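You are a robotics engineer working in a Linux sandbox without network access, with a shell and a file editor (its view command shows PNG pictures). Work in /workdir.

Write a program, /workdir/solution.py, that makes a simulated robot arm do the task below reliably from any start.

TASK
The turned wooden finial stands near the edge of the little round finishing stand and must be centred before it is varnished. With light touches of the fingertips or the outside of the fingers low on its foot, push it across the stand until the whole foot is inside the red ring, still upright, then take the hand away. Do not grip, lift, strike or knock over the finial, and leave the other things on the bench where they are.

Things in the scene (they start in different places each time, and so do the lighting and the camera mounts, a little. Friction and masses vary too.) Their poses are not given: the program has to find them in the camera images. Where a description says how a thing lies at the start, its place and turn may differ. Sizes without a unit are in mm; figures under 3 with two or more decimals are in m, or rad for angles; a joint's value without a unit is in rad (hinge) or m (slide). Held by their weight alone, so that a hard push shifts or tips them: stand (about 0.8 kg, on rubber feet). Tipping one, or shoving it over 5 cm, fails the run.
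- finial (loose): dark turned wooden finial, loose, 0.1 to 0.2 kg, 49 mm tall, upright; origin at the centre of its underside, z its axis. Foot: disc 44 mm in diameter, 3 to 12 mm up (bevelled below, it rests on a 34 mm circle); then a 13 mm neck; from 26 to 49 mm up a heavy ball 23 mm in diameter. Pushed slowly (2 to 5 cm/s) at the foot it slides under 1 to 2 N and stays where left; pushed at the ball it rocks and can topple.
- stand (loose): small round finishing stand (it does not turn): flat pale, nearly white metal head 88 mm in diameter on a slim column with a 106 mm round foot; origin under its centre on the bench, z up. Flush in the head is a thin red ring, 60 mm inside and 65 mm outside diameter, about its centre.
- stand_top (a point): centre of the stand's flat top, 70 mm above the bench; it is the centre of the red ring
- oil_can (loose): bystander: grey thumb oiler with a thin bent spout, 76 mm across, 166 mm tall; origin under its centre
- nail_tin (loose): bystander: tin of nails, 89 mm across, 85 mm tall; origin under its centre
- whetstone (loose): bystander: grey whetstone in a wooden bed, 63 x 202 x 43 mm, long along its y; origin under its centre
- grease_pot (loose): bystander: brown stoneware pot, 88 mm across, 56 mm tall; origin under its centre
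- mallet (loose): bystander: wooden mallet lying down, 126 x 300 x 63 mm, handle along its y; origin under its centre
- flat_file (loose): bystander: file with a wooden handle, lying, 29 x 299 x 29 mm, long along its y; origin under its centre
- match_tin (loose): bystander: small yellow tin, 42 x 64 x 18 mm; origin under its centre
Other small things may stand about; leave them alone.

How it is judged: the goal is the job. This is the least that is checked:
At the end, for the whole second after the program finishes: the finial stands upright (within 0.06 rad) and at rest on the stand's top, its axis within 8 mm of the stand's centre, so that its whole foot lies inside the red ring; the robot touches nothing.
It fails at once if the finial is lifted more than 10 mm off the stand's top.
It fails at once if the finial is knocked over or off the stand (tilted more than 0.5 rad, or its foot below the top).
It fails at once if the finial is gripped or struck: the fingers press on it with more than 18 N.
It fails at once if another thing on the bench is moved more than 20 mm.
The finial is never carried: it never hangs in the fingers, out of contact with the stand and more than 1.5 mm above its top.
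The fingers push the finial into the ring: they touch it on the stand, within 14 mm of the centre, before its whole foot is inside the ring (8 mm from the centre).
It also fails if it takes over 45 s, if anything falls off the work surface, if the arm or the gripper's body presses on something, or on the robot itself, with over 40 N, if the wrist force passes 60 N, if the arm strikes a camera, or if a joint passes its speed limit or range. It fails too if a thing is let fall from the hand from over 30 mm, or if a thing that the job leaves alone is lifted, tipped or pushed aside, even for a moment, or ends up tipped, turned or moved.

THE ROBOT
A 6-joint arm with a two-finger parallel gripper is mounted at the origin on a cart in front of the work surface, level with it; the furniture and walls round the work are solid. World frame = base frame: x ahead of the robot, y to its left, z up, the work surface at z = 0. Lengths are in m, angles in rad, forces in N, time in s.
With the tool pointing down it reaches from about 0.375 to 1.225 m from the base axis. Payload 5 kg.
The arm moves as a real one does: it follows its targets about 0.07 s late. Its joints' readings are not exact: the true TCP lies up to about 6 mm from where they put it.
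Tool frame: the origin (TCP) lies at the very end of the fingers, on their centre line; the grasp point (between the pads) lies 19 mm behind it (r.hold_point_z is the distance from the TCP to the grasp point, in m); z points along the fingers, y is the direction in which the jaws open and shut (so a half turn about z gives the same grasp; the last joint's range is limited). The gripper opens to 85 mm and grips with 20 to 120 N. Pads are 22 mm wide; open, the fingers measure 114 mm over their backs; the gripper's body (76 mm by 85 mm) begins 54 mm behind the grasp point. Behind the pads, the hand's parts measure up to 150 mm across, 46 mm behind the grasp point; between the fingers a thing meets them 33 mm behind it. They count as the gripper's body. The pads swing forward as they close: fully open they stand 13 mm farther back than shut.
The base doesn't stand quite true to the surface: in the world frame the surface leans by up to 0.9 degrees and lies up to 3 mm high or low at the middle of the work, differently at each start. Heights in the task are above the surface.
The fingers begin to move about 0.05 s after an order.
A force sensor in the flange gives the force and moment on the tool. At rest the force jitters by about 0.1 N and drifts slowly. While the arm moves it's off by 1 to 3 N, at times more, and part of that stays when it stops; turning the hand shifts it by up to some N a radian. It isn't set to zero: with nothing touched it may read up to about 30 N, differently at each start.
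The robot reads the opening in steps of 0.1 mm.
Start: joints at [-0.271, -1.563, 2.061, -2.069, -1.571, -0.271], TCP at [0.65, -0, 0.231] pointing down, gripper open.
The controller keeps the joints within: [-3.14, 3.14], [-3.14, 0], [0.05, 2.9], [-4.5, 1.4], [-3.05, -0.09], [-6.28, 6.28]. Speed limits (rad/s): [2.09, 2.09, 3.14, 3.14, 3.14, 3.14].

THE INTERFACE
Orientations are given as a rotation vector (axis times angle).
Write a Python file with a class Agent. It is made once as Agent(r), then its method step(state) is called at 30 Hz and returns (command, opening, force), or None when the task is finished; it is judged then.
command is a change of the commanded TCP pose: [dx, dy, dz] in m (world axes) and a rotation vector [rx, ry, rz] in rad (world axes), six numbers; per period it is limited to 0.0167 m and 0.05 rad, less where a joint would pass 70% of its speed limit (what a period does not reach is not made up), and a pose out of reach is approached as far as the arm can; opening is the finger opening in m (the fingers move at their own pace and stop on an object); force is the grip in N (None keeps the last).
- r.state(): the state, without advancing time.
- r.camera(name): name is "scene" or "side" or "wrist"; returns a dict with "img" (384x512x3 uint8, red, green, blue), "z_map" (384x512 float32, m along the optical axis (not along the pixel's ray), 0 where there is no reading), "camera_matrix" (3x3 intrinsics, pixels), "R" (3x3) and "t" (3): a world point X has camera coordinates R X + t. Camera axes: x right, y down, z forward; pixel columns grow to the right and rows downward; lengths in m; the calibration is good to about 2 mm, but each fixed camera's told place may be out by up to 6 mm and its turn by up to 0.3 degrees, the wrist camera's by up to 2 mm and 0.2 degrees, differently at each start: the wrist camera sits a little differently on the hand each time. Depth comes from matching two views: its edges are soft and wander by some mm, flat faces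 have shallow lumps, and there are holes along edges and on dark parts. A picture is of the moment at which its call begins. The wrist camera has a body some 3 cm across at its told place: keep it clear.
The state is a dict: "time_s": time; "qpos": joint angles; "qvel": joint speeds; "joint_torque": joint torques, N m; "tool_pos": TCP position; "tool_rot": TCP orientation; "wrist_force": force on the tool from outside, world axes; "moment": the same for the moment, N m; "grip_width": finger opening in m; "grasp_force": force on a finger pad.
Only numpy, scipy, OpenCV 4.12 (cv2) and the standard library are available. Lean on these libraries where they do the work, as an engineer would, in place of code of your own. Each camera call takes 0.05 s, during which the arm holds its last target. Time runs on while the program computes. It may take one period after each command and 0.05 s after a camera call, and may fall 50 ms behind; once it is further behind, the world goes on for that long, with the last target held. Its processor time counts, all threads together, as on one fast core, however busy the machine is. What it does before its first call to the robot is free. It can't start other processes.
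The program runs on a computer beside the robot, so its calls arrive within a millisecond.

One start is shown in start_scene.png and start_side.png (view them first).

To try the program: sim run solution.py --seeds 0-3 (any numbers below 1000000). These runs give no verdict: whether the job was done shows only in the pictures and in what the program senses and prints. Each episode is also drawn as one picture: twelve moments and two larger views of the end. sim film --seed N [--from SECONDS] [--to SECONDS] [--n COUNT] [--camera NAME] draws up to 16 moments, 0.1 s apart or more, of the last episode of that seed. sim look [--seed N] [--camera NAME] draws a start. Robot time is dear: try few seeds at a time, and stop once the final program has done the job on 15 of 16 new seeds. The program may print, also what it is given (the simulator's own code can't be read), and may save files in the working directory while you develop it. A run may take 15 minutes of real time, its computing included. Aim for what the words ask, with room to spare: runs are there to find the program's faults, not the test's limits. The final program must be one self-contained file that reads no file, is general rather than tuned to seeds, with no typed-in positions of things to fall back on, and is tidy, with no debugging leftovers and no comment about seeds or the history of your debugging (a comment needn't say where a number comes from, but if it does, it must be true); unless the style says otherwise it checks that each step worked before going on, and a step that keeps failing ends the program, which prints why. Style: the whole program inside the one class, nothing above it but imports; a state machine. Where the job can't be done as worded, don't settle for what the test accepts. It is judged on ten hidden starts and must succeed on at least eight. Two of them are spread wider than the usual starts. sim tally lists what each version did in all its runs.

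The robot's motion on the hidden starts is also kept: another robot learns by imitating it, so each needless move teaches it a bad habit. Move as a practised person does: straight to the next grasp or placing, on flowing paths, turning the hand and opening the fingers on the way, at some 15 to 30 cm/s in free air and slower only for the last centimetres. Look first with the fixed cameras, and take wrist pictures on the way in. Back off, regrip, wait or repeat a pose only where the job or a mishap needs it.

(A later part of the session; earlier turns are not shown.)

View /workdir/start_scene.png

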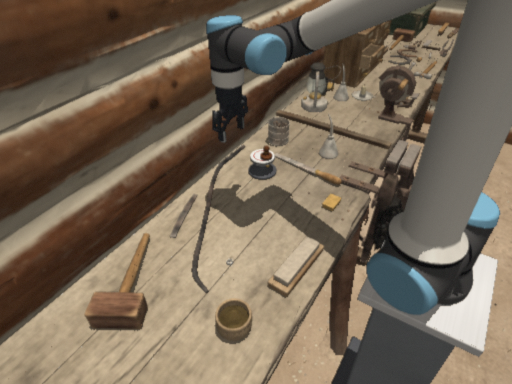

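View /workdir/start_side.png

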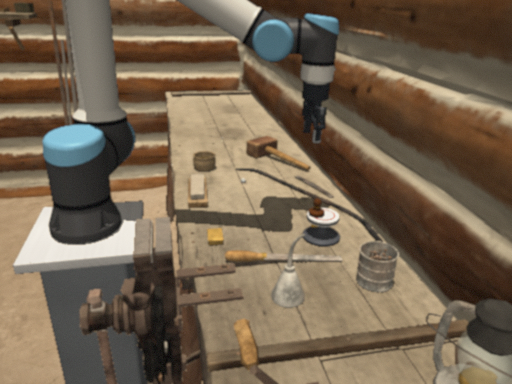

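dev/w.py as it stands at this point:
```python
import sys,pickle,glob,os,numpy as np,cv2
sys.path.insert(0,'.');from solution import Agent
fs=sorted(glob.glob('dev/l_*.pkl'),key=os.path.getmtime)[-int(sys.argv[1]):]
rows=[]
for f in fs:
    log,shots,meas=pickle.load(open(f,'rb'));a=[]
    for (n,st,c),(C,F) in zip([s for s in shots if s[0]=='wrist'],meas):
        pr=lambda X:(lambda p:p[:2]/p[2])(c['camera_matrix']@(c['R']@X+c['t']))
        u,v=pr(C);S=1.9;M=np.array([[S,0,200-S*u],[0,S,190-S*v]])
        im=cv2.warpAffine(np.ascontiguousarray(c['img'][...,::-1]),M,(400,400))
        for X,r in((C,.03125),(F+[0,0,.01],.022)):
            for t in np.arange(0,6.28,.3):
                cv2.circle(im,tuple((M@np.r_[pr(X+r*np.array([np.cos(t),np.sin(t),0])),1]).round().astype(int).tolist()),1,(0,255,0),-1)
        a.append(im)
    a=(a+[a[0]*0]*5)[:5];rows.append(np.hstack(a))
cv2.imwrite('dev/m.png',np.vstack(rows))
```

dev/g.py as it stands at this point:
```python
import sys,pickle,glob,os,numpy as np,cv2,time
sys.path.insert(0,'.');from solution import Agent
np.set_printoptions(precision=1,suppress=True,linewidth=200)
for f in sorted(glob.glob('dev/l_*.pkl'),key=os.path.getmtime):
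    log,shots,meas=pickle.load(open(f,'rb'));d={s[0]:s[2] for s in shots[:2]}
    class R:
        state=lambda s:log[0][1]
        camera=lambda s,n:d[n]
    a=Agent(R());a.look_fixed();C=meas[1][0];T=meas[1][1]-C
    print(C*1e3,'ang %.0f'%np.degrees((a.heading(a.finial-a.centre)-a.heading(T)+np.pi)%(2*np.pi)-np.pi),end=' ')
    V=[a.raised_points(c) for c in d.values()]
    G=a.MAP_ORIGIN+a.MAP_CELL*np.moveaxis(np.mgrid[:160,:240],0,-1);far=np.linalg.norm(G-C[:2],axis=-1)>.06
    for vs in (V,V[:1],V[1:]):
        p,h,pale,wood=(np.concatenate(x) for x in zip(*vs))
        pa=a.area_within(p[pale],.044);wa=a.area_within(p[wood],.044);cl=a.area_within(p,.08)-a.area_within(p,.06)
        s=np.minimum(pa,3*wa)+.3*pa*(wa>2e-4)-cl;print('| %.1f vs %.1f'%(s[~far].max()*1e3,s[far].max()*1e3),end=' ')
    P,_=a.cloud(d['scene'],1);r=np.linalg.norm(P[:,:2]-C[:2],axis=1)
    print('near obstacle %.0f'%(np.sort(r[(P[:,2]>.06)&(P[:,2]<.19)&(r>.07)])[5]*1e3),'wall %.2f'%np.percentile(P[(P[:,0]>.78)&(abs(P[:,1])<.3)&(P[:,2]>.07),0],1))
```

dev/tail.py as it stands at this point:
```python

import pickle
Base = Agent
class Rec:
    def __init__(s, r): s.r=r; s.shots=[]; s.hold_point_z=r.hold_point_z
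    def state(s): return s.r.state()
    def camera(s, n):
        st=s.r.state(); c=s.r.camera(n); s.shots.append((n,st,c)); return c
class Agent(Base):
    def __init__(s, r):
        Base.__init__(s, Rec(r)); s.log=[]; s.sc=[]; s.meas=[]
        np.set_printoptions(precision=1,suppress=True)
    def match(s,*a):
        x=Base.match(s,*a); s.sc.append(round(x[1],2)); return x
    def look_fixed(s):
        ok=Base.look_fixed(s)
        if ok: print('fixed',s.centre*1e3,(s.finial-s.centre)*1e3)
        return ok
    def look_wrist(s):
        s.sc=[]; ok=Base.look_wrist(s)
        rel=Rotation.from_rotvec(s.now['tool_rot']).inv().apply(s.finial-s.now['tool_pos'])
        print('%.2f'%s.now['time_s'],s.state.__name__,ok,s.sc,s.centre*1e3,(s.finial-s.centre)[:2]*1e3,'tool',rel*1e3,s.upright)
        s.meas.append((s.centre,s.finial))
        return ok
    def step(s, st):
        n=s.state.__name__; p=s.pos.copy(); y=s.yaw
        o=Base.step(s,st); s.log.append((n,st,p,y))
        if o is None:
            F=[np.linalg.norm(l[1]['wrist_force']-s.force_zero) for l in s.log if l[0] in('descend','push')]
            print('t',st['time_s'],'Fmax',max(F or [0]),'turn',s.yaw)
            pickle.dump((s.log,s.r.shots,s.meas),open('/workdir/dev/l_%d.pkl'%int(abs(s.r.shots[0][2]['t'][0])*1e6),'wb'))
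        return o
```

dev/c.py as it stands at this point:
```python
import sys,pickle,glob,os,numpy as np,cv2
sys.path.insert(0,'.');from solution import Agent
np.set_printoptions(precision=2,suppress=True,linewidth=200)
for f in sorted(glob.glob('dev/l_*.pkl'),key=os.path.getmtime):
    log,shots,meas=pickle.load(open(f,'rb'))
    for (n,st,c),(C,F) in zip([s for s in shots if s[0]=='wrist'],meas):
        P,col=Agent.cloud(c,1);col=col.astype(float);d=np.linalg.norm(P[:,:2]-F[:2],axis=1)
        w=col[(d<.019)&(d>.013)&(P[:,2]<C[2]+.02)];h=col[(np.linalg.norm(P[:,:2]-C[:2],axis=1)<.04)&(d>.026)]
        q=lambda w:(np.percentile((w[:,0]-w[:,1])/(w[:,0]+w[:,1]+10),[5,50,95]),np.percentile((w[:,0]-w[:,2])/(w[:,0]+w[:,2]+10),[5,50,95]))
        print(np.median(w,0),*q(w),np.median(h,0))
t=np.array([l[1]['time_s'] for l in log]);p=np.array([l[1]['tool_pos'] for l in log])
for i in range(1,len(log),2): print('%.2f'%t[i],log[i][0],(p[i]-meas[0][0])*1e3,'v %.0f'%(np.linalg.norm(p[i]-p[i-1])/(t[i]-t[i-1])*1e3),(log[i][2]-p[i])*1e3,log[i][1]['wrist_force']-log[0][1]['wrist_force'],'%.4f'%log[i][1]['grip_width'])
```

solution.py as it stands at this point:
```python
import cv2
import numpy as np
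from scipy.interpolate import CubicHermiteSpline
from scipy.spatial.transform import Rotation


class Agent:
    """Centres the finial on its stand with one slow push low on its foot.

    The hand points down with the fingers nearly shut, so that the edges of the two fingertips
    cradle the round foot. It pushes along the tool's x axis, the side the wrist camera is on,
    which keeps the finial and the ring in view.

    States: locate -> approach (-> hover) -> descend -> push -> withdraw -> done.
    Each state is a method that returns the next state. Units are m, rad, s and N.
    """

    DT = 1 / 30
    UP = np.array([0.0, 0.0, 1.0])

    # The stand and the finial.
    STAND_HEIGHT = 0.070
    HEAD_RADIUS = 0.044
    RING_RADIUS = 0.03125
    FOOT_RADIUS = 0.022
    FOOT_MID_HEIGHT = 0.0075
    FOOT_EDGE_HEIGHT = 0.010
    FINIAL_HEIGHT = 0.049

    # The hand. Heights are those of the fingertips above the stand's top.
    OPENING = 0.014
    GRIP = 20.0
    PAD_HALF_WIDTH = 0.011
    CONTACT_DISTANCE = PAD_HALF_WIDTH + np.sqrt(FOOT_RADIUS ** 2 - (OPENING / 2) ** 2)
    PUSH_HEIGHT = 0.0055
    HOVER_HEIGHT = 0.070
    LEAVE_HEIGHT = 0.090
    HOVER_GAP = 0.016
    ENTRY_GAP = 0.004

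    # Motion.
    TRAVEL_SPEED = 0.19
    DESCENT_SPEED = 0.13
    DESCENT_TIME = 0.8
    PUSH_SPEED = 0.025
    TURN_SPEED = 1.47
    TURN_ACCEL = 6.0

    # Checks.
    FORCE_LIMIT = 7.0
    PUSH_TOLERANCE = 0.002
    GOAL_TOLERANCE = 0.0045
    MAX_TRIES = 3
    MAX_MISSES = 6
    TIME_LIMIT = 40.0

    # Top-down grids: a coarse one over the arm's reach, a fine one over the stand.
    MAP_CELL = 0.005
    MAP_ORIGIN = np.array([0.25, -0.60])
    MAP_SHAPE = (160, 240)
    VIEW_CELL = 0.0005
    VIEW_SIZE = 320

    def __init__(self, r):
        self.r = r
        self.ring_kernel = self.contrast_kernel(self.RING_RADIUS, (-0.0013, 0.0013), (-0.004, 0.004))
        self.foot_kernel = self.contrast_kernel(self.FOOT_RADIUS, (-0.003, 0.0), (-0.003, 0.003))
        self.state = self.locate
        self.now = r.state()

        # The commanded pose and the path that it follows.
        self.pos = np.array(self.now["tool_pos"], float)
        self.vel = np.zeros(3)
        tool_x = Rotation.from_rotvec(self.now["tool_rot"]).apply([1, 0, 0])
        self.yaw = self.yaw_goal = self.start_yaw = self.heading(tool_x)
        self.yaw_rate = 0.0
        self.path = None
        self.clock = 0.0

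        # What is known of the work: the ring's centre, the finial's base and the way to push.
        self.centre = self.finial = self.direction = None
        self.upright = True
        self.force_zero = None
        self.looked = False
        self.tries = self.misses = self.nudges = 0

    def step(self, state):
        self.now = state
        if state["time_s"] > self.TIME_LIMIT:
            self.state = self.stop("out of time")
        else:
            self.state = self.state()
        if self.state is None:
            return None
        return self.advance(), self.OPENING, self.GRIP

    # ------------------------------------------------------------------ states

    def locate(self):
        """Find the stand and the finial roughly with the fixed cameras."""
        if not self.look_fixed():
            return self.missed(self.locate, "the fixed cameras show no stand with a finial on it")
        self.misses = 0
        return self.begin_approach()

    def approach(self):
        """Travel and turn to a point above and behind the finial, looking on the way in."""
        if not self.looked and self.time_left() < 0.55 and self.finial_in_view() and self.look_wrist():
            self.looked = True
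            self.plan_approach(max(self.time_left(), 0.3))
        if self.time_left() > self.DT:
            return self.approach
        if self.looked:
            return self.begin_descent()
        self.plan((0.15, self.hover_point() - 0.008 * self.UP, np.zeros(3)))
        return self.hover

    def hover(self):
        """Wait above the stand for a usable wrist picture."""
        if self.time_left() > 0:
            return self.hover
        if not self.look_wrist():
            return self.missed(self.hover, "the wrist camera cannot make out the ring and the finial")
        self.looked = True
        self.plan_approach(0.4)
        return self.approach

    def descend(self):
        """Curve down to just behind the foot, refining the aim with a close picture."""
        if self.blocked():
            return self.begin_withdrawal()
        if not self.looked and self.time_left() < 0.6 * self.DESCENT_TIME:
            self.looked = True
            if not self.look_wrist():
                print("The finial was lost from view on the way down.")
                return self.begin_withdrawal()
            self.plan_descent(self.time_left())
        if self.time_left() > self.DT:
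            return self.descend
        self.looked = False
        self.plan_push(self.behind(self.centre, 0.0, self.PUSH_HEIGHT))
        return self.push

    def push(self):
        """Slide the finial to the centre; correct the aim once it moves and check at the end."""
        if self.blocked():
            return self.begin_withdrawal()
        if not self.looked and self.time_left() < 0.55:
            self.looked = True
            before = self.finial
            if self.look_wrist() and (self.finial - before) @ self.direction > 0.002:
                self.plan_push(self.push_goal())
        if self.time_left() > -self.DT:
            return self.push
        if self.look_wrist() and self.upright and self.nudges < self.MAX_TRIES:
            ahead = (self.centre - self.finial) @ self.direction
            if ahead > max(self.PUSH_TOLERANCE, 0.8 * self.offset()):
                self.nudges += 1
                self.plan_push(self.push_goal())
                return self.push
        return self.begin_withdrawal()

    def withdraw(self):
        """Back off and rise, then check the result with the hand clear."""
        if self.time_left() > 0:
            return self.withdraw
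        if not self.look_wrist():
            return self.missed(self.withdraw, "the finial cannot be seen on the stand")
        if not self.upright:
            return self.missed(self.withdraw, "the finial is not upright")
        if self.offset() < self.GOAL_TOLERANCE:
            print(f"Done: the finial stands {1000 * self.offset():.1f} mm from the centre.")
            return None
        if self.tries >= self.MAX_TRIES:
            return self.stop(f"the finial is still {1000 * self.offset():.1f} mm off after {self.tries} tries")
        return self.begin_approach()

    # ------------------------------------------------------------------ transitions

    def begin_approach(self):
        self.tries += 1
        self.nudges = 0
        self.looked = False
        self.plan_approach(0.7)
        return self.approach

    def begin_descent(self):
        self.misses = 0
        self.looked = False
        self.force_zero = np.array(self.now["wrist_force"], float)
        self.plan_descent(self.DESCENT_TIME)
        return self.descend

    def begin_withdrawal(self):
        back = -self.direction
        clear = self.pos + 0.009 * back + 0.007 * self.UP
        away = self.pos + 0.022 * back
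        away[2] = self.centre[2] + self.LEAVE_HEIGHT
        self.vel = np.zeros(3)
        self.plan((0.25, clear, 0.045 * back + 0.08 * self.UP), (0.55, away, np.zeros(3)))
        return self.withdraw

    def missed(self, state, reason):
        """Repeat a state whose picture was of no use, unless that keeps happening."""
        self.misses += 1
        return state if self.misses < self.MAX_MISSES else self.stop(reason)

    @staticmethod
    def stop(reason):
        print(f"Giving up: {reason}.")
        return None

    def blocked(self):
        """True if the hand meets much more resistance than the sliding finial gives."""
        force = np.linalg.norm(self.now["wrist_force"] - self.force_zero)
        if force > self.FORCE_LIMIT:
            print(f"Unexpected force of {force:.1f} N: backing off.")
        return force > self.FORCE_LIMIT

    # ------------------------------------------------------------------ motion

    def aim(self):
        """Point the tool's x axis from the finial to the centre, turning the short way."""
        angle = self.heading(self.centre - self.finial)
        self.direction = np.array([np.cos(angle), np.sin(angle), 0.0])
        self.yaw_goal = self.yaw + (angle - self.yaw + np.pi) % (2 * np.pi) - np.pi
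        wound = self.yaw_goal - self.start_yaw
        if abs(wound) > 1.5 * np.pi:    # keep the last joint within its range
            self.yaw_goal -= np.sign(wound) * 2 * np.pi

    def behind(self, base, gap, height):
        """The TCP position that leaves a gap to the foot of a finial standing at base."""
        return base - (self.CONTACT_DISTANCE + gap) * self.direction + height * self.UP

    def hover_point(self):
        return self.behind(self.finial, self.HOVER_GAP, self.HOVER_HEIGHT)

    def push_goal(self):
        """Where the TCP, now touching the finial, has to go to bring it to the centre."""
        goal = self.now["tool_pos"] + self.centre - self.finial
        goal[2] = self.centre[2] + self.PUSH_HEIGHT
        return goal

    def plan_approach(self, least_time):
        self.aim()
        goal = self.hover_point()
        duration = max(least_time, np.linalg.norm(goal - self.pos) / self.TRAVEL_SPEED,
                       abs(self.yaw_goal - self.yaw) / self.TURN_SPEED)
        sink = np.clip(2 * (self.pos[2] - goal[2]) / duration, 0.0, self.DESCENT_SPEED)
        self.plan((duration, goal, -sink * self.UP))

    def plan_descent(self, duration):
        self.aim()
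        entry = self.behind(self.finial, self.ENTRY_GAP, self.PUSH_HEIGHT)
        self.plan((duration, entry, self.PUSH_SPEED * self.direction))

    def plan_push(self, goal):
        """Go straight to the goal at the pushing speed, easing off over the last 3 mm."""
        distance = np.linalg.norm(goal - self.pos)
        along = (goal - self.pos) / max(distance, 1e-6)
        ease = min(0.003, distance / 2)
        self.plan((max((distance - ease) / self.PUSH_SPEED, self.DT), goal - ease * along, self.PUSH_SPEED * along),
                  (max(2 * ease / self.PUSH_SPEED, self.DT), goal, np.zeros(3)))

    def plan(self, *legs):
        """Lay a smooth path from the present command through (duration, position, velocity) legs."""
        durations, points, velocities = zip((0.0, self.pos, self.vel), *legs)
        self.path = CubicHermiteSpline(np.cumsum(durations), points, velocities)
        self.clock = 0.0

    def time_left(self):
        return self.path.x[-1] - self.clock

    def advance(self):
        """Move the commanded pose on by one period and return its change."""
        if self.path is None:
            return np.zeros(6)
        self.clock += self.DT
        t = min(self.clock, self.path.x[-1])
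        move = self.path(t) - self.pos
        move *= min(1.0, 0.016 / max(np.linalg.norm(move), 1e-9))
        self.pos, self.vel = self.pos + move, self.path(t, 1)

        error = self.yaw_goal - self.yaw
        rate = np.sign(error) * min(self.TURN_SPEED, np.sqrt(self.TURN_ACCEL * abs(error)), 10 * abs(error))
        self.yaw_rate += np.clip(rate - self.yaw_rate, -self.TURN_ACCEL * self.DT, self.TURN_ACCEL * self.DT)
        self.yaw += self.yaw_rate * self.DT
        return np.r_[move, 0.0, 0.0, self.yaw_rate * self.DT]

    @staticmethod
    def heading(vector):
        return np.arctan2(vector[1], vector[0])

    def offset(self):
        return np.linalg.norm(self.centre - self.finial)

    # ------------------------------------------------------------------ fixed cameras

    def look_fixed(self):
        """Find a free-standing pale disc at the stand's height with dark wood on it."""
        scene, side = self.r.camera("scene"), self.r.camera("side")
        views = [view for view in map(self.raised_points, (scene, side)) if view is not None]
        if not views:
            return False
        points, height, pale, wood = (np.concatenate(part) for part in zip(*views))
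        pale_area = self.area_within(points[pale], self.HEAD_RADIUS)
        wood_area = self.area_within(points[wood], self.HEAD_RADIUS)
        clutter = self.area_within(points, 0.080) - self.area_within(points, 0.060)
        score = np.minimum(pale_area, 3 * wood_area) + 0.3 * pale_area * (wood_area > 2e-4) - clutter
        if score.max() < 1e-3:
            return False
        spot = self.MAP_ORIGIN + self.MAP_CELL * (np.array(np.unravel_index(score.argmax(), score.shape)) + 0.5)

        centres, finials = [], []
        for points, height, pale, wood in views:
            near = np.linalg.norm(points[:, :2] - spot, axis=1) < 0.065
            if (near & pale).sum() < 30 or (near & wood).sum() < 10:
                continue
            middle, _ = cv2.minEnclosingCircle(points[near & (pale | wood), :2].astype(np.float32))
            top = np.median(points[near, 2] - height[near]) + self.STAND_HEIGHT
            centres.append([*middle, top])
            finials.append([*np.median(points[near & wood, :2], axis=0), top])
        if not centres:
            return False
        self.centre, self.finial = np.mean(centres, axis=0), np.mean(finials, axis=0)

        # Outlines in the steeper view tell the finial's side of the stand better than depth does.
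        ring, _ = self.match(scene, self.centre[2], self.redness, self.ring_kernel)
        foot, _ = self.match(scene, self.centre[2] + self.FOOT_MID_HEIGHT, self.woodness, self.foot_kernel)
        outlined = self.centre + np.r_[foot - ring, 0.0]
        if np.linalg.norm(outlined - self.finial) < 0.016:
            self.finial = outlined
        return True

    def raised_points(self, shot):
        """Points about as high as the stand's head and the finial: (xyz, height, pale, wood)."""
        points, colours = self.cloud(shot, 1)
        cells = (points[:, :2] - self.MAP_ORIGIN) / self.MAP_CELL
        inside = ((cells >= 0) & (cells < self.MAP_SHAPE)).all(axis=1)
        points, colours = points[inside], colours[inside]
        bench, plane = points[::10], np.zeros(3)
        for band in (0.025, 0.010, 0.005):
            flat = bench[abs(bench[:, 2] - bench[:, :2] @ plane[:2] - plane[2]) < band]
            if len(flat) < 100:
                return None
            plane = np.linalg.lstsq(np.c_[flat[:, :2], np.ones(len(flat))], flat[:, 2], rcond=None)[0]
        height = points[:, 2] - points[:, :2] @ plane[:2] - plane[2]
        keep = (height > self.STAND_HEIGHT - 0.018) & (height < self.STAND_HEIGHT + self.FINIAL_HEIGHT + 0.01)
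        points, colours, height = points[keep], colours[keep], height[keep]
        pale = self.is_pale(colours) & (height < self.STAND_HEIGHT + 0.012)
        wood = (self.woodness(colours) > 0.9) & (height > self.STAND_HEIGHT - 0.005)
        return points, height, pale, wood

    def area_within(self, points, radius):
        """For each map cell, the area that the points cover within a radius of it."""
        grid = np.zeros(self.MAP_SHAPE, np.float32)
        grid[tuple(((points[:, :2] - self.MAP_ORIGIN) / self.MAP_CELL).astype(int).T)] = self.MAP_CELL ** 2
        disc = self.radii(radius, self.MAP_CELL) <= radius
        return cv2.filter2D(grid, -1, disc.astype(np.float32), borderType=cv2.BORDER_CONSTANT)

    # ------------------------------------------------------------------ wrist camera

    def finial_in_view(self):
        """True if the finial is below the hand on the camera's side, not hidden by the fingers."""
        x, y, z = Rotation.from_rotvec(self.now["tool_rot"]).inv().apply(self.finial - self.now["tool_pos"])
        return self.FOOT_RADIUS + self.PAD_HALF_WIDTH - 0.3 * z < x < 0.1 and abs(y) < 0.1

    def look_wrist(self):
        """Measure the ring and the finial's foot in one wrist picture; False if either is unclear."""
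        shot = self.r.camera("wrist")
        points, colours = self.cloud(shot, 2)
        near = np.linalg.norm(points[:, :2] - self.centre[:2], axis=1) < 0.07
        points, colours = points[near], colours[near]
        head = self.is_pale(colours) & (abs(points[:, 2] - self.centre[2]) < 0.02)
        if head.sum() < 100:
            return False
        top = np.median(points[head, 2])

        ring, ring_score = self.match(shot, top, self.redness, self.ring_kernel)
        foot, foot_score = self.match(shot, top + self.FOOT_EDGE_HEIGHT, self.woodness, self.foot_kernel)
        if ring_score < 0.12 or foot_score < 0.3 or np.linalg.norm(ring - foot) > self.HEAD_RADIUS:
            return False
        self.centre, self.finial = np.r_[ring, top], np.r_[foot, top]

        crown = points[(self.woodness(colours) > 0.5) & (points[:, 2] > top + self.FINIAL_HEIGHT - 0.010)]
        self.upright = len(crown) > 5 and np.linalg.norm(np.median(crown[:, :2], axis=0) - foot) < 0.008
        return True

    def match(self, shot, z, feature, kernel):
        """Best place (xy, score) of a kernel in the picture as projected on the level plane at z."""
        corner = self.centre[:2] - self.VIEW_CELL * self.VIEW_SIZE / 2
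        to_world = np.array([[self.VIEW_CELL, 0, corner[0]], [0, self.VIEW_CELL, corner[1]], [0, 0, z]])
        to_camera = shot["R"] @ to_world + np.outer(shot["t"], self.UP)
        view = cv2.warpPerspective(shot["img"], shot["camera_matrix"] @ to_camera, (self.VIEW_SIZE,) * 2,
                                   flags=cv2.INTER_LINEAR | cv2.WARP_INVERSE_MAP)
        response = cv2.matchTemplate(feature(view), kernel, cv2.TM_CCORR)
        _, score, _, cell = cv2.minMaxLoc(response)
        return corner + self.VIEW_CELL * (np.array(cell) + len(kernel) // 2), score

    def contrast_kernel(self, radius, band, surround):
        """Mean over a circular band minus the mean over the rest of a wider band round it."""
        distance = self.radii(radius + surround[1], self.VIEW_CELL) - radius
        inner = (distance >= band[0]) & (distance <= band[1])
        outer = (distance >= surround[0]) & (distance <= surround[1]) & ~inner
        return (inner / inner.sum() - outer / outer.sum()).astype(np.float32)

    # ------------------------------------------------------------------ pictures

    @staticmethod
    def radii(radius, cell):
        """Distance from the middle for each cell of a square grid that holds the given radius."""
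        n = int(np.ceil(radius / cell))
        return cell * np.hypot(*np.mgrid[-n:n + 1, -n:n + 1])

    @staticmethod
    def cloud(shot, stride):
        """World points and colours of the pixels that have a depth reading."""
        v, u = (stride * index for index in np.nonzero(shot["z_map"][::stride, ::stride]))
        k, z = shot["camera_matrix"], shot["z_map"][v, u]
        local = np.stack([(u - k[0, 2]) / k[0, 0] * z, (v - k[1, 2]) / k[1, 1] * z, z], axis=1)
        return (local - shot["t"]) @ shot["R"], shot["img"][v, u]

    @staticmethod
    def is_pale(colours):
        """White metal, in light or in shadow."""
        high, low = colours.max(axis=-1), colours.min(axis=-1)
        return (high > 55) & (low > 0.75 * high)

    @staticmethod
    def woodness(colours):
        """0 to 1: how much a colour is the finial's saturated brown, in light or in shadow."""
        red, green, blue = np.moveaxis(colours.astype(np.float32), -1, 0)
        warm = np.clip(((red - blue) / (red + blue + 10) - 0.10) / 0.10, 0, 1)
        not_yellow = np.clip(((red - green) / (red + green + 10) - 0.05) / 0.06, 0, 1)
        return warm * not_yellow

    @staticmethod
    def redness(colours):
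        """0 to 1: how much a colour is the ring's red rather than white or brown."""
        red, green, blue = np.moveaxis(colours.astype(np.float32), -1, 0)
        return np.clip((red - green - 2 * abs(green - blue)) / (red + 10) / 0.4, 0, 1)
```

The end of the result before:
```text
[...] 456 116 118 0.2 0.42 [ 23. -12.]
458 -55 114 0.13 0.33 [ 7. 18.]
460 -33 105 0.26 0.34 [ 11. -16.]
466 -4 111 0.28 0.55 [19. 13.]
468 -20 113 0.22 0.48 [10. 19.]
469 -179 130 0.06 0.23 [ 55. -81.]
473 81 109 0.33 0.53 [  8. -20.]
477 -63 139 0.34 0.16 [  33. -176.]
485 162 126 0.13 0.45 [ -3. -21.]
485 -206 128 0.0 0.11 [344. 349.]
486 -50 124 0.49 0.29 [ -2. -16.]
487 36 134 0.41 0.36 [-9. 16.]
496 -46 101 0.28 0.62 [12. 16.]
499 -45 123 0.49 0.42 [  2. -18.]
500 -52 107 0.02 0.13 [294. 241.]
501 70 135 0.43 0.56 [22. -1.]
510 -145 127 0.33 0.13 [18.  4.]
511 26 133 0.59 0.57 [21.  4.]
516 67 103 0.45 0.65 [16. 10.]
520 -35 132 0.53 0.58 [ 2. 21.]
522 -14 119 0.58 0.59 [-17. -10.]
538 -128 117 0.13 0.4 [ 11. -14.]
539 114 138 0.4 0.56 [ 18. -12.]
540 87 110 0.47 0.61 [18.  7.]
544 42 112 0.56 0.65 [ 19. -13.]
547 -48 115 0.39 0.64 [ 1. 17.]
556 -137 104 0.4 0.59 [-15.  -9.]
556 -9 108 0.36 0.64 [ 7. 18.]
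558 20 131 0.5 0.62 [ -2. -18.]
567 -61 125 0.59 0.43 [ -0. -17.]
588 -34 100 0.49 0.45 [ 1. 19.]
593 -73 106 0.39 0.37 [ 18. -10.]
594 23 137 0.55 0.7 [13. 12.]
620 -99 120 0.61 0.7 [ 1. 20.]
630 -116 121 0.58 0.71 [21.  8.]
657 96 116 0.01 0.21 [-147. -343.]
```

```bash
cd /workdir; cat > dev/probe2.py <<'E'
import numpy as np
np.set_printoptions(precision=3,suppress=True)
class Agent:
    def __init__(s,r): s.n=0; s.p=r.state()['tool_pos'].copy(); s.f=r.state()['wrist_force']
    def step(s,st):
        s.n+=1
        if s.n>30 and s.n%6==0: print(s.p,st['tool_pos'],st['qpos'],st['wrist_force']-s.f)
        if s.n>78: return None
        d=np.array([-.25/36,0,-.14/36]) if s.n<=36 else np.array([-.08/32,0,0]) if s.n<=68 else np.zeros(3)
        s.p+=d
        return np.r_[d,0,0,0],.014,20
E
sim run dev/probe2.py --seeds 4
```

```text
seed 4: ran (3.9 s)
  peaks (forces smoothed over 0.04 s; joint_speed as a share of its limit): {'wrist_N': 3.38, 'joint_speed': 0.15}
  printed:
    [0.407 0.    0.095] [ 0.421 -0.     0.103] [-0.427 -1.842  2.567 -2.296 -1.571 -0.427] [0.04  0.387 0.43 ]
    [0.388 0.    0.091] [0.392 0.    0.091] [-0.459 -1.891  2.623 -2.302 -1.571 -0.459] [ 1.07   0.182 -0.336]
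    [0.373 0.    0.091] [ 0.377 -0.     0.091] [-0.479 -1.934  2.645 -2.282 -1.571 -0.479] [ 0.324 -0.107  0.122]
    [0.358 0.    0.091] [ 0.362 -0.     0.091] [-0.501 -1.979  2.667 -2.258 -1.571 -0.501] [ 0.764 -0.445  0.293]
    [0.343 0.    0.091] [ 0.347 -0.     0.091] [-0.525 -2.028  2.687 -2.23  -1.571 -0.525] [0.663 0.336 0.028]
    [0.328 0.    0.091] [ 0.332 -0.     0.091] [-0.551 -2.081  2.707 -2.197 -1.571 -0.551] [0.209 0.345 0.471]
    [0.32  0.    0.091] [0.32  0.    0.091] [-0.574 -2.128  2.723 -2.166 -1.571 -0.574] [0.149 0.252 0.189]
    [0.32  0.    0.091] [ 0.32  -0.     0.091] [-0.575 -2.129  2.723 -2.165 -1.571 -0.575] [0.543 0.155 0.16 ]
seed 4 drawn, picture: /workdir/pics/film_10_4.png
1 run
```

```bash
cd /workdir; python3 - <<'E'
s=open('solution.py').read()
def rep(a,b):
    global s
    assert s.count(a)==1,a
    s=s.replace(a,b)
rep('''        rate = np.sign(error) * min(self.TURN_SPEED, np.sqrt(self.TURN_ACCEL * abs(error)), 10 * abs(error))
''','''        fastest = min(self.TURN_SPEED, self.LAST_JOINT_SPEED - abs(self.now["qvel"][0]))
        rate = np.sign(error) * min(fastest, np.sqrt(self.TURN_ACCEL * abs(error)), 10 * abs(error))
''')
rep('''    TURN_ACCEL = 6.0
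''','''    TURN_ACCEL = 6.0
    LAST_JOINT_SPEED = 2.0      # shared between turning the hand and undoing the base's swing
''')
open('solution.py','w').write(s)
E
cat solution.py dev/tail.py > dev/run.py; for s in 122 129 128 116; do sim run dev/run.py --seeds $s; done; python3 dev/w.py 4; python3 dev/g.py | tail -4
```

View /workdir/dev/m.png

```text
seed 122: ran (5.68 s)
  peaks (forces smoothed over 0.04 s; joint_speed as a share of its limit): {'wrist_N': 3.49, 'joint_speed': 0.5}
  printed:
    fixed [431.2  26.1  67. ] [ 0.5 20.   0. ]
    1.07 approach True [0.32, 0.64] [431.7  24.6  72.4] [ 0. 18.] tool [  3.4  62.4 114.2] True
    1.82 descend True [0.61, 0.75] [433.2  24.1  71.9] [ 0. 18.] tool [46.8 -2.2 39.2] True
    2.80 push True [0.61, 0.7] [433.2  23.6  71.8] [-1.  12.5] tool [31.8  1.   5.6] True
    3.45 push True [0.76, 0.75] [433.2  23.6  71.8] [0. 0.] tool [31.9  1.   5.5] True
    4.33 withdraw True [0.83, 0.77] [433.2  24.1  72.2] [0. 0.] tool [53.2  1.5 88.8] True
    Done: the finial stands 0.0 mm from the centre.
    t 4.3333 Fmax 1.8868584991308543 turn -1.5707963267948963
seed 122 drawn, picture: /workdir/pics/film_11_122.png
1 run
seed 129: ran (5.92 s)
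  peaks (forces smoothed over 0.04 s; joint_speed as a share of its limit): {'wrist_N': 3.1, 'joint_speed': 0.32}
  printed:
    fixed [444.  -77.2  70.6] [-18.5   0.    0. ]
    1.33 approach True [0.56, 0.73] [446.  -75.7  72.1] [-17.   -2.5] tool [  7.5  13.4 108.8] True
    2.02 descend True [0.61, 0.75] [446.  -75.7  71.9] [-17.5  -2.5] tool [47.4 -1.7 42. ] True
    3.00 push True [0.61, 0.71] [446.5 -76.2  72. ] [-13.   -0.5] tool [31.  -0.8  5.4] True
    3.68 push True [0.74, 0.75] [446.5 -76.2  72. ] [0. 0.] tool [31.1 -0.8  5.5] True
    4.57 withdraw True [0.79, 0.73] [445.5 -75.7  71.8] [0.5 0. ] tool [52.1 -1.7 89.3] True
    Done: the finial stands 0.5 mm from the centre.
    t 4.5667 Fmax 1.9761893208309784 turn 0.14189705460416485
seed 129 drawn, picture: /workdir/pics/film_12_129.png
1 run
seed 128: ran (6.93 s)
  peaks (forces smoothed over 0.04 s; joint_speed as a share of its limit): {'wrist_N': 3.0, 'joint_speed': 0.44}
  printed:
    fixed [434.4 -85.5  66.7] [ 7.  15.5  0. ]
    1.00 approach False [0.43, 0.09] [434.4 -85.5  66.7] [ 7.  15.5] tool [  6.4  97.3 127. ] True
    1.08 approach False [0.41, 0.09] [434.4 -85.5  66.7] [ 7.  15.5] tool [ 18.4  84.8 121.4] True
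    1.17 approach False [0.41, 0.1] [434.4 -85.5  66.7] [ 7.  15.5] tool [ 24.1  77.5 118.3] True
    1.25 approach False [0.4, 0.12] [434.4 -85.5  66.7] [ 7.  15.5] tool [ 28.8  70.4 115.1] True
    1.33 approach False [0.38, 0.12] [434.4 -85.5  66.7] [ 7.  15.5] tool [ 32.9  63.4 111.8] True
    1.42 approach False [0.32, 0.11] [434.4 -85.5  66.7] [ 7.  15.5] tool [ 36.4  56.4 108.3] True
    1.50 approach False [0.26, 0.1] [434.4 -85.5  66.7] [ 7.  15.5] tool [ 39.2  49.6 104.9] True
    1.58 approach False [0.3, 0.13] [434.4 -85.5  66.7] [ 7.  15.5] tool [ 41.5  43.1 101.3] True
    1.67 approach False [0.29, 0.13] [434.4 -85.5  66.7] [ 7.  15.5] tool [43.2 36.9 97.6] True
    1.75 approach False [0.3, 0.11] [434.4 -85.5  66.7] [ 7.  15.5] tool [44.6 31.  93.8] True
    1.83 approach False [0.3, 0.17] [434.4 -85.5  66.7] [ 7.  15.5] tool [45.5 25.7 89.9] True
    1.92 approach False [0.32, 0.24] [434.4 -85.5  66.7] [ 7.  15.5] tool [46.1 20.8 86. ] True
    2.00 approach True [0.33, 0.33] [438.4 -90.   71.3] [11. 14.] tool [51.4  7.8 77.3] True
    2.68 descend True [0.48, 0.39] [437.4 -89.5  71.3] [11. 14.] tool [47.   5.4 54. ] True
    3.67 push True [0.51, 0.55] [437.4 -89.5  71.3] [7. 9.] tool [32.2  0.1  5.5] True
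    4.28 push True [0.66, 0.62] [437.4 -89.   71.2] [-1.  -0.5] tool [32.9  0.8  5.6] True
    5.17 withdraw False [0.65, 0.23] [437.4 -89.   71.2] [-1.  -0.5] tool [54.9  1.4 89.1] True
    5.25 withdraw False [0.65, 0.23] [437.4 -89.   71.2] [-1.  -0.5] tool [55.   1.2 90.3] True
    5.33 withdraw False [0.64, 0.23] [437.4 -89.   71.2] [-1.  -0.5] tool [54.9  1.  90.2] True
    5.42 withdraw False [0.65, 0.23] [437.4 -89.   71.2] [-1.  -0.5] tool [54.9  0.9 90.1] True
    5.50 withdraw False [0.65, 0.23] [437.4 -89.   71.2] [-1.  -0.5] tool [54.9  0.8 90. ] True
    5.58 withdraw False [0.65, 0.23] [437.4 -89.   71.2] [-1.  -0.5] tool [54.9  0.9 90. ] True
    Giving up: the finial cannot be seen on the stand.
    t 5.5833 Fmax 2.382653840542837 turn -2.2367655641740067
seed 128 drawn, picture: /workdir/pics/film_13_128.png
1 run
seed 116: ran (6.12 s)
  peaks (forces smoothed over 0.04 s; joint_speed as a share of its limit): {'wrist_N': 1.75, 'joint_speed': 0.44}
  printed:
    fixed [456.4 -88.1  75.5] [15.   8.5  0. ]
    1.37 approach True [0.46, 0.68] [455.4 -95.6  73.9] [16.  9.] tool [ 47.6  74.4 118.6] True
    2.35 descend True [0.65, 0.79] [453.9 -95.6  73.8] [15.5  9.5] tool [47.1  1.9 41.7] True
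    3.33 push True [0.68, 0.71] [454.4 -95.6  73.8] [9.  4.5] tool [33.6 -1.1  5.4] True
    3.88 push True [0.79, 0.78] [454.4 -95.6  73.8] [0. 0.] tool [33.6 -1.1  5.5] True
    4.77 withdraw True [0.83, 0.85] [454.4 -95.6  73.8] [-0.5  0. ] tool [56.2 -0.4 89.1] True
    Done: the finial stands 0.5 mm from the centre.
    t 4.7667 Fmax 2.3000935069343256 turn -2.591739470913256
seed 116 drawn, picture: /workdir/pics/film_14_116.png
1 run
[433.2  24.1  71.9] ang -1 | 5.4 vs 1.5 | 3.8 vs 0.6 | 4.1 vs 1.6 near obstacle 304 wall 0.82
[446.  -75.7  71.9] ang -8 | 5.5 vs 0.0 | 3.7 vs 0.0 | 3.3 vs 0.5 near obstacle 289 wall 0.81
[434.4 -85.5  66.7] ang 0 | 5.8 vs 0.0 | 4.1 vs 0.0 | 4.4 vs 0.0 near obstacle 268 wall 0.81
[453.9 -95.6  73.8] ang -2 | 5.7 vs 0.0 | 4.1 vs 0.2 | 4.3 vs 0.0 near obstacle 259 wall 0.81
```

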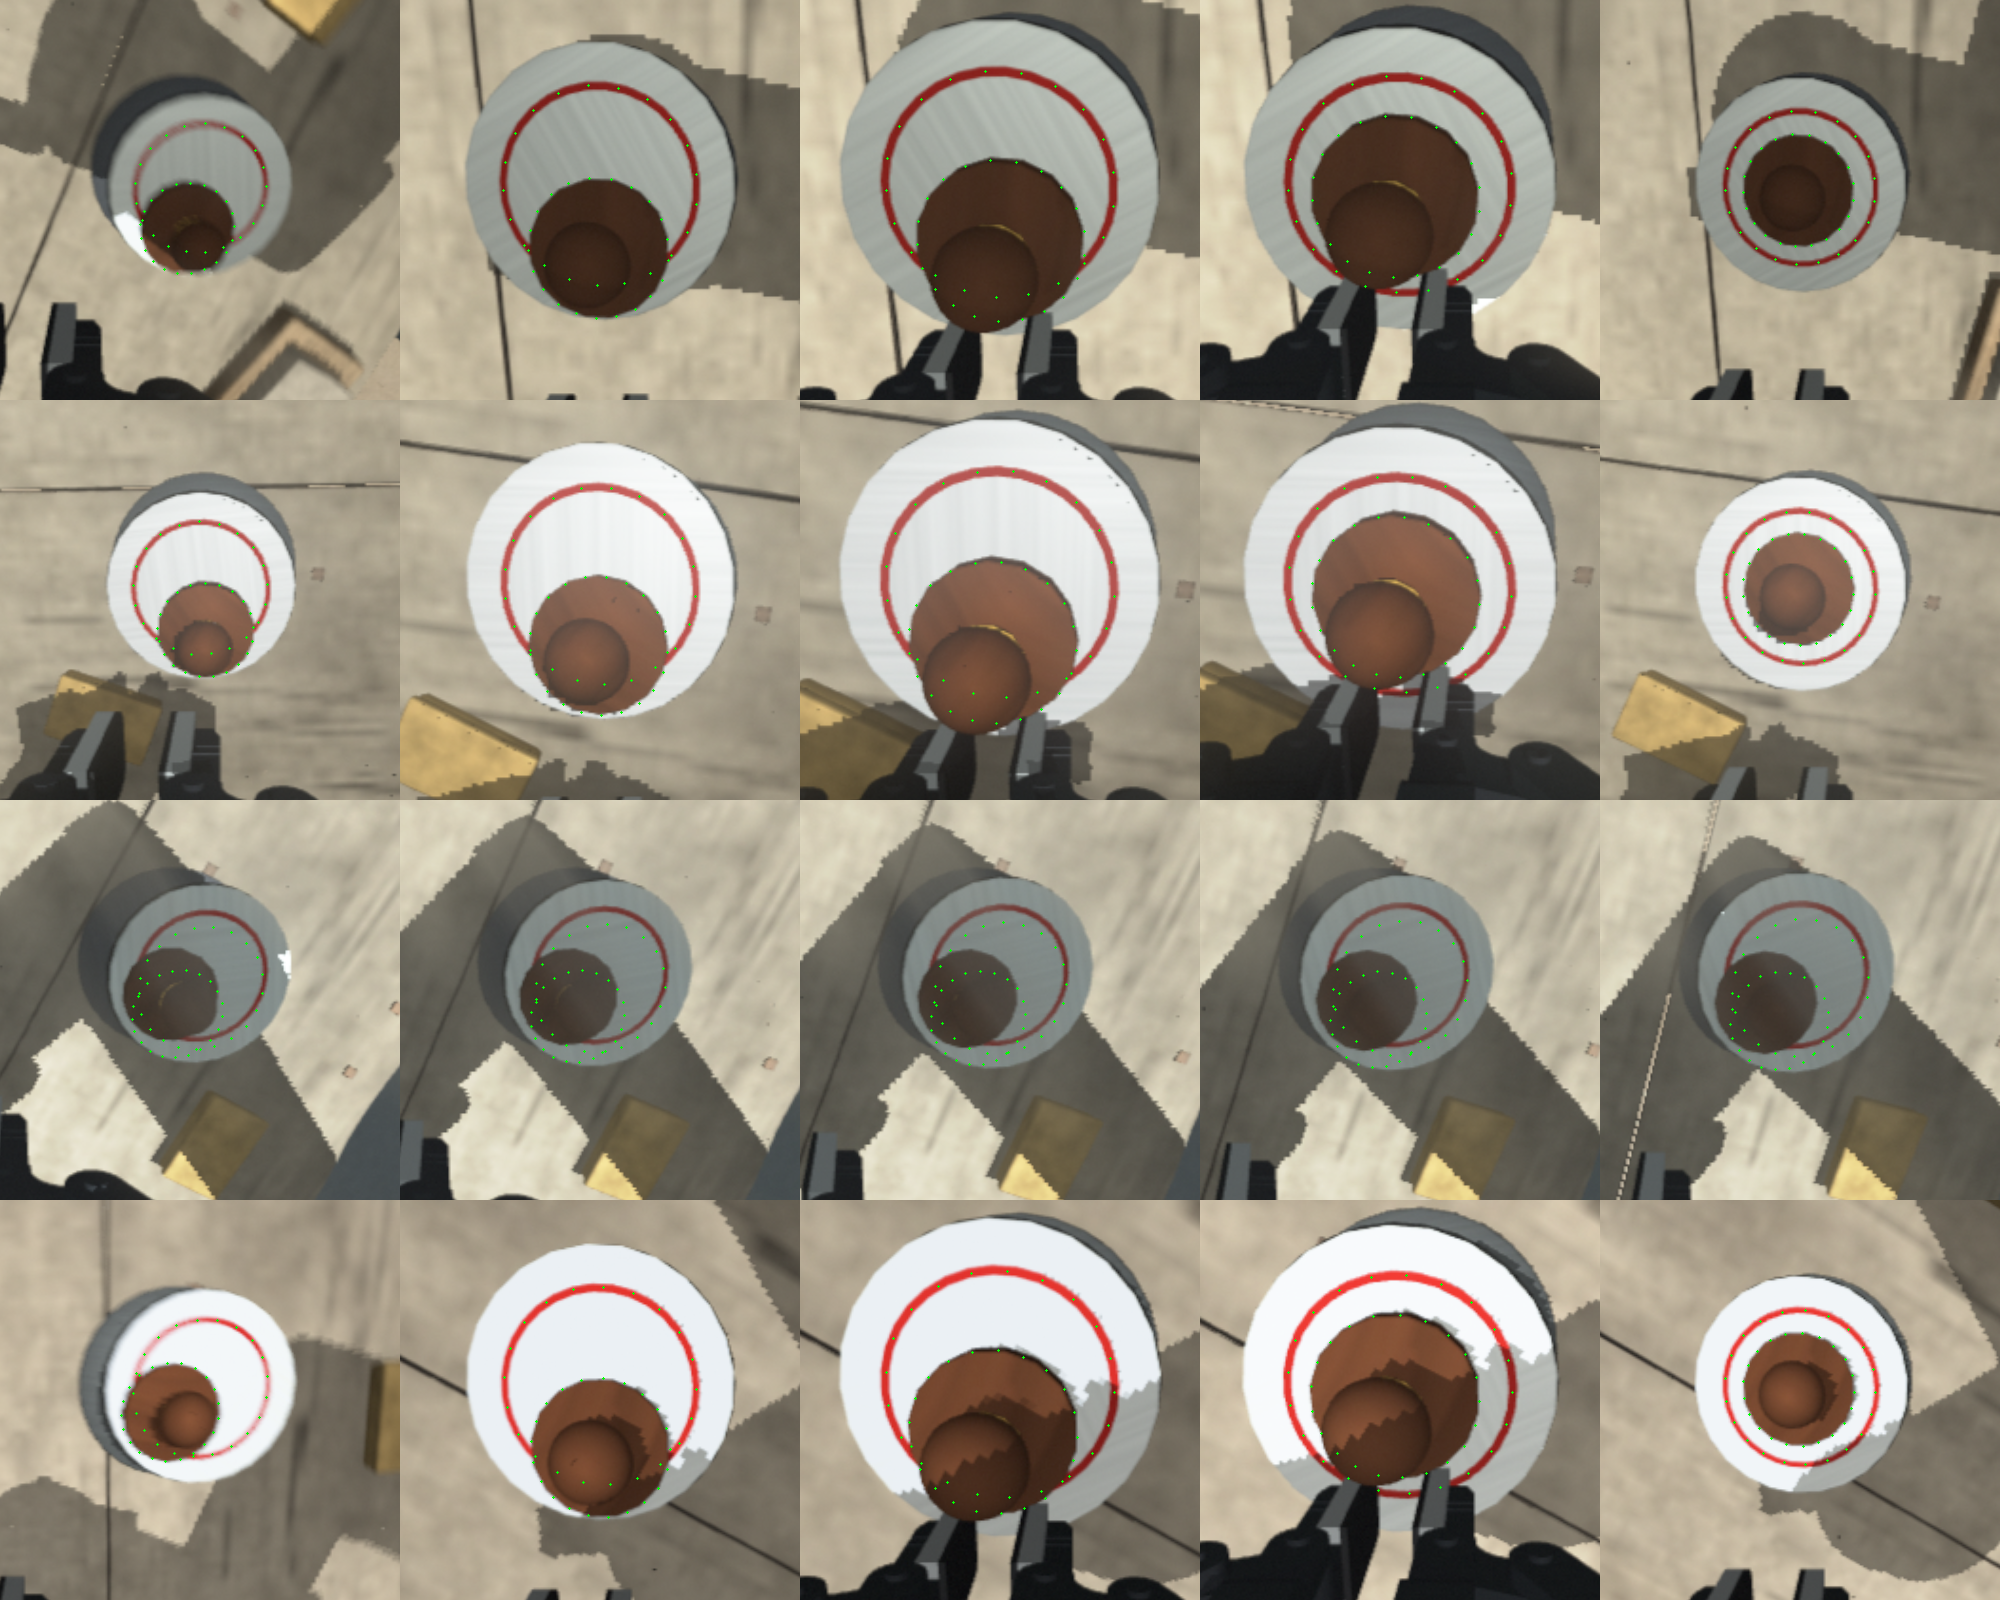

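```bash
cd /workdir; python3 - <<'E'
s=open('solution.py').read()
def rep(a,b):
    global s
    assert s.count(a)==1,a
    s=s.replace(a,b)
i=s.index("        ring, ring_score = self.match(shot, top");j=s.index("    def contrast_kernel")
s=s[:i]+'''        # Haze and glare fade the wood, so its colour is judged against the head's in this picture.
        height, warmth = points[:, 2] - top, self.warmth(colours)
        body = (height > 0.006) & (height < self.FINIAL_HEIGHT + 0.005)
        body &= np.linalg.norm(points[:, :2] - self.finial[:2], axis=1) < self.FOOT_RADIUS
        if body.sum() < 20:
            return False
        metal, wood = np.median(warmth[head]), np.percentile(warmth[body], 60)
        if wood - metal < 0.03:
            return False

        ring, foot, ring_score, foot_score = self.outlines(shot, top, self.FOOT_EDGE_HEIGHT, metal, wood)
        if ring_score < 0.08 or foot_score < 0.3:
            return False
        self.centre, self.finial = np.r_[ring, top], np.r_[foot, top]

        crown = (abs(height - self.FINIAL_HEIGHT) < 0.010) & (warmth > (2 * metal + wood) / 3)
        self.upright = crown.sum() > 5 and np.linalg.norm(np.median(points[crown, :2], axis=0) - foot) < 0.008
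        return True

    # ------------------------------------------------------------------ pictures

    def outlines(self, shot, top, foot_height, metal, wood):
        """Fit the ring, then the foot near it, given the warmth of the metal and of the wood."""
        view, corner = self.top_view(shot, self.centre[:2], top, 0.075)
        ring, ring_score = self.match(self.redness(view), corner, self.ring_kernel)
        view, corner = self.top_view(shot, ring, top + foot_height, 0.058)
        wooden = np.interp((self.warmth(view) - metal) / (wood - metal), (0.25, 0.65), (0.0, 1.0))
        foot, foot_score = self.match(wooden, corner, self.foot_kernel)
        return ring, foot, ring_score, foot_score

    def top_view(self, shot, middle, z, half_width):
        """The picture projected on a level square at height z, and that square's first corner."""
        corner, size = middle - half_width, round(2 * half_width / self.VIEW_CELL)
        to_world = np.array([[self.VIEW_CELL, 0, corner[0]], [0, self.VIEW_CELL, corner[1]], [0, 0, z]])
        to_camera = shot["R"] @ to_world + np.outer(shot["t"], self.UP)
        view = cv2.warpPerspective(shot["img"], shot["camera_matrix"] @ to_camera, (size, size),
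                                   flags=cv2.INTER_LINEAR | cv2.WARP_INVERSE_MAP)
        return view, corner

    def match(self, feature, corner, kernel):
        """The best place (xy, score) of a kernel in a top view's feature image."""
        _, score, _, cell = cv2.minMaxLoc(cv2.matchTemplate(feature.astype(np.float32), kernel, cv2.TM_CCORR))
        return corner + self.VIEW_CELL * (np.array(cell) + len(kernel) // 2), score

'''+s[j:]
rep('''(inner / inner.sum() - outer / outer.sum()).astype(np.float32)

    # ------------------------------------------------------------------ pictures
''','''(inner / inner.sum() - outer / outer.sum()).astype(np.float32)
''')
i=s.index("    def woodness");j=s.index("    @staticmethod\n    def redness")
s=s[:i]+'''    def warmth(colours):
        """Excess of red over green, much the same in light and in shadow; high for the finial."""
        red, green = colours[..., 0].astype(np.float32), colours[..., 1].astype(np.float32)
        return (red - green) / (red + green + 10)

'''+s[j:]
rep("    VIEW_SIZE = 320\n",'''
    # Least warmth taken for wood in the fixed cameras: in a clear picture and in a hazy one.
    WOOD_WARMTH = 0.11
    HAZY_WOOD_WARMTH = 0.06
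''')
rep('''        if not self.look_fixed():''','''        if not self.look_fixed(self.HAZY_WOOD_WARMTH if self.misses else self.WOOD_WARMTH):''')
rep("def look_fixed(self):","def look_fixed(self, wood_warmth):")
rep('''        views = [view for view in map(self.raised_points, (scene, side)) if view is not None]
''','''        views = [self.raised_points(shot, wood_warmth) for shot in (scene, side)]
        views = [view for view in views if view is not None]
''')
rep("def raised_points(self, shot):","def raised_points(self, shot, wood_warmth):")
rep("(self.woodness(colours) > 0.9) &","(self.warmth(colours) > wood_warmth) &")
rep("score.max() < 1e-3","score.max() < 2.8e-3")
i=s.index("        ring, _ = self.match(scene");j=s.index("        outlined =")
s=s[:i]+"        ring, foot, _, _ = self.outlines(scene, self.centre[2], self.FOOT_MID_HEIGHT, 0.0, 1.6 * wood_warmth)\n"+s[j:]
open('solution.py','w').write(s)
t=open('dev/tail.py').read()
t=t.replace("def look_fixed(s):","def look_fixed(s,w):").replace("look_fixed(s)","look_fixed(s,w)")
open('dev/tail.py','w').write(t)
E
cat > dev/h.py <<'E'
import sys,pickle,glob,os,numpy as np,cv2,time
sys.path.insert(0,'.');from solution import Agent
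np.set_printoptions(precision=1,suppress=True,linewidth=220)
def hz(c,k):
    c=dict(c);c['img']=(c['img']*(1-k)+k*np.array([170,170,168])).astype('u1');return c
class A(Agent):
    def outlines(s,*a): s.o=Agent.outlines(s,*a);return s.o
for f in sorted(glob.glob('dev/l_*.pkl'),key=os.path.getmtime):
    log,shots,meas=pickle.load(open(f,'rb'));d={}
    class R:
        state=lambda s:log[0][1]
        camera=lambda s,n:d[n]
    k0=[i for i,s in enumerate(shots[2:]) if s[1]['tool_pos'][2]<.135][0];C=meas[k0][0];T=meas[k0][1]-C;print(f,C*1e3)
    for k in (0,.15,.3):
        d.update({s[0]:hz(s[2],k) for s in shots[:2]});a=A(R());w=1
        ok=a.look_fixed(.11)
        if not ok: w=2;ok=a.look_fixed(.06)
        print('  haze',k,'fixed',ok,w,*((((a.centre-C)*1e3),'ang %.0f'%np.degrees((a.heading(a.finial-a.centre)-a.heading(T)+np.pi)%(2*np.pi)-np.pi)) if ok else ()),end=' | ')
        if not ok: a.centre,a.finial=C,C+T
        r=[]
        for s,m in zip(shots[2:],meas):
            d['wrist']=hz(s[2],k);ok=a.look_wrist();r.append((ok,a.upright,*a.o[2:],1e3*np.linalg.norm(a.finial-a.centre-m[1]+m[0])))
        r=np.array(r);print('wrist ok',r[:,0].all(),'up',r[:,1].astype(int),'min %.2f %.2f'%tuple(r[:,2:4].min(0)),r[:,4][-6:])
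E
python3 dev/h.py
```

```text
dev/l_486680.pkl [567.1  26.   74.2]
  haze 0 fixed True 1 [ 8.  -5.5 -8.1] ang 2 | wrist ok True up [1 1 1 1 1] min 0.54 0.70 [0.  0.5 0.7 0.5 0.7]
  haze 0.15 fixed True 1 [ 8.  -5.5 -8.1] ang 7 | wrist ok True up [1 1 1 1 1] min 0.49 0.71 [0.  0.5 0.7 0.5 0.7]
  haze 0.3 fixed True 1 [ 5.2 -3.  -8.1] ang 33 | wrist ok True up [1 1 1 1 1] min 0.40 0.70 [0.  0.5 0.7 0.7 0.7]
dev/l_444278.pkl [515.5 -39.7  76.1]
  haze 0 fixed True 1 [-1.   0.  -5.6] ang -2 | wrist ok True up [1 1 1 1 1] min 0.60 0.69 [0.  0.  0.5 0.5 0. ]
  haze 0.15 fixed True 1 [-1.1 -0.1 -5.6] ang -3 | wrist ok True up [1 1 1 1 1] min 0.57 0.70 [0.  0.  0.5 0.7 0. ]
  haze 0.3 fixed True 2 [-1.1 -0.1 -5.6] ang -3 | wrist ok True up [1 1 1 1 1] min 0.52 0.70 [0.  0.  0.5 0.7 0.5]
dev/l_459155.pkl [534.4   7.1  71.9]
  haze 0 fixed True 1 [ 8.5  2.5 -7.7] ang 9 | wrist ok True up [1 1 1 1 1] min 0.60 0.70 [0. 0. 0. 0. 0.]
  haze 0.15 fixed True 1 [ 8.5  2.5 -7.7] ang 4 | wrist ok True up [1 1 1 1 1] min 0.54 0.69 [0. 0. 0. 0. 0.]
  haze 0.3 fixed True 2 [ 8.5  2.5 -7.7] ang 5 | wrist ok True up [1 1 1 1 1] min 0.43 0.69 [0. 0. 0. 0. 0.]
dev/l_486752.pkl [650.1 -10.   71.1]
  haze 0 fixed True 1 [6.5 1.  1.5] ang -2 | wrist ok True up [1 1 1 1 1] min 0.59 0.69 [0. 0. 0. 0. 0.]
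  haze 0.15 fixed True 1 [6.5 1.  1.5] ang -2 | wrist ok True up [1 1 1 1 1] min 0.56 0.69 [0. 0. 0. 0. 0.]
  haze 0.3 fixed True 1 [6.3 1.3 1.5] ang 6 | wrist ok True up [1 1 1 1 1] min 0.50 0.70 [0.  0.5 0.5 0.5 0.5]
dev/l_467817.pkl [ 671.8 -124.7   74.2]
  haze 0 fixed True 1 [ 0.5 -2.   1. ] ang -0 | wrist ok True up [1 1 1 1 1] min 0.63 0.71 [0.7 0.  0.5 0.5 0. ]
  haze 0.15 fixed True 1 [-0.4 -4.   1. ] ang 1 | wrist ok True up [1 1 1 1 1] min 0.60 0.70 [0.7 0.5 0.7 0.5 0. ]
  haze 0.3 fixed True 1 [-0.4 -4.   1. ] ang 5 | wrist ok True up [1 1 1 1 1] min 0.54 0.70 [0.7 0.5 0.7 0.7 0. ]
dev/l_448002.pkl [539.4 -42.6  71.2]
  haze 0 fixed True 1 [-1.5  3.  -5. ] ang 8 | wrist ok True up [1 1 1 1 1] min 0.62 0.70 [0. 0. 0. 0. 0.]
  haze 0.15 fixed True 1 [-1.5  3.  -5. ] ang 7 | wrist ok True up [1 1 1 1 1] min 0.60 0.70 [0. 0. 0. 0. 0.]
  haze 0.3 fixed True 1 [ 0.   1.3 -5. ] ang 6 | wrist ok True up [1 1 1 1 1] min 0.55 0.70 [0.  0.  0.  0.5 0. ]
dev/l_465909.pkl [433.2  24.1  71.9]
  haze 0 fixed True 1 [-2.   2.  -4.9] ang 0 | wrist ok True up [1 1 1 1 1] min 0.32 0.67 [0.5 0.  0.  0.  0. ]
  haze 0.15 fixed True 1 [-2.   2.  -4.9] ang -1 | wrist ok True up [1 1 1 1 1] min 0.27 0.69 [0.5 0.  0.  0.  0. ]
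  haze 0.3 fixed True 1 [-2.   2.  -4.9] ang -4 | wrist ok True up [1 1 1 1 1] min 0.20 0.69 [0.5 0.  0.5 0.  0. ]
dev/l_466597.pkl [446.  -75.7  71.9]
  haze 0 fixed True 1 [-2.  -1.5 -1.2] ang 2 | wrist ok True up [1 1 1 1 1] min 0.56 0.70 [0.5 0.5 0.7 0.7 0.7]
  haze 0.15 fixed True 1 [-3.4 -2.6 -1.2] ang -3 | wrist ok True up [1 1 1 1 1] min 0.51 0.70 [0.  0.7 0.7 1.  0.5]
  haze 0.3 fixed True 1 [-3.4 -2.6 -1.2] ang -0 | wrist ok True up [1 1 1 1 1] min 0.42 0.70 [0.  0.7 0.7 1.  0.5]
dev/l_464211.pkl [437.4 -89.5  71.3]
  haze 0 fixed True 1 [-3.   4.  -4.6] ang 12 | wrist ok True up [1 1 1 1 1 1 1 1 1 1 1 1 1 1 1 1 1 1 1 1 1 1] min 0.26 0.50 [1. 1. 1. 1. 1. 1.]
  haze 0.15 fixed True 1 [ 4.2  6.6 -4.6] ang -7 | wrist ok True up [1 1 1 1 1 1 1 1 1 1 1 1 1 1 1 1 1 1 1 1 1 1] min 0.20 0.50 [1.  1.5 1.6 1.6 1.6 1.6]
  haze 0.3 fixed True 1 [-6.8  6.5 -8.8] ang -9 | wrist ok False up [1 1 1 1 1 1 1 1 1 1 1 1 1 1 1 1 1 1 1 1 1 1] min 0.18 0.51 [1.  1.  1.5 1.  1.5 1.5]
dev/l_441641.pkl [453.9 -95.6  73.8]
  haze 0 fixed True 1 [2.5 7.5 1.8] ang -3 | wrist ok True up [1 1 1 1 1] min 0.46 0.68 [0. 0. 0. 0. 0.]
  haze 0.15 fixed True 1 [5.5 7.9 1.8] ang -2 | wrist ok True up [1 1 1 1 1] min 0.42 0.68 [0.7 0.  0.  0.  0.7]
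  haze 0.3 fixed True 1 [5.5 7.9 1.8] ang -2 | wrist ok True up [1 1 1 1 1] min 0.37 0.69 [0.7 0.  0.  0.  0.7]
```

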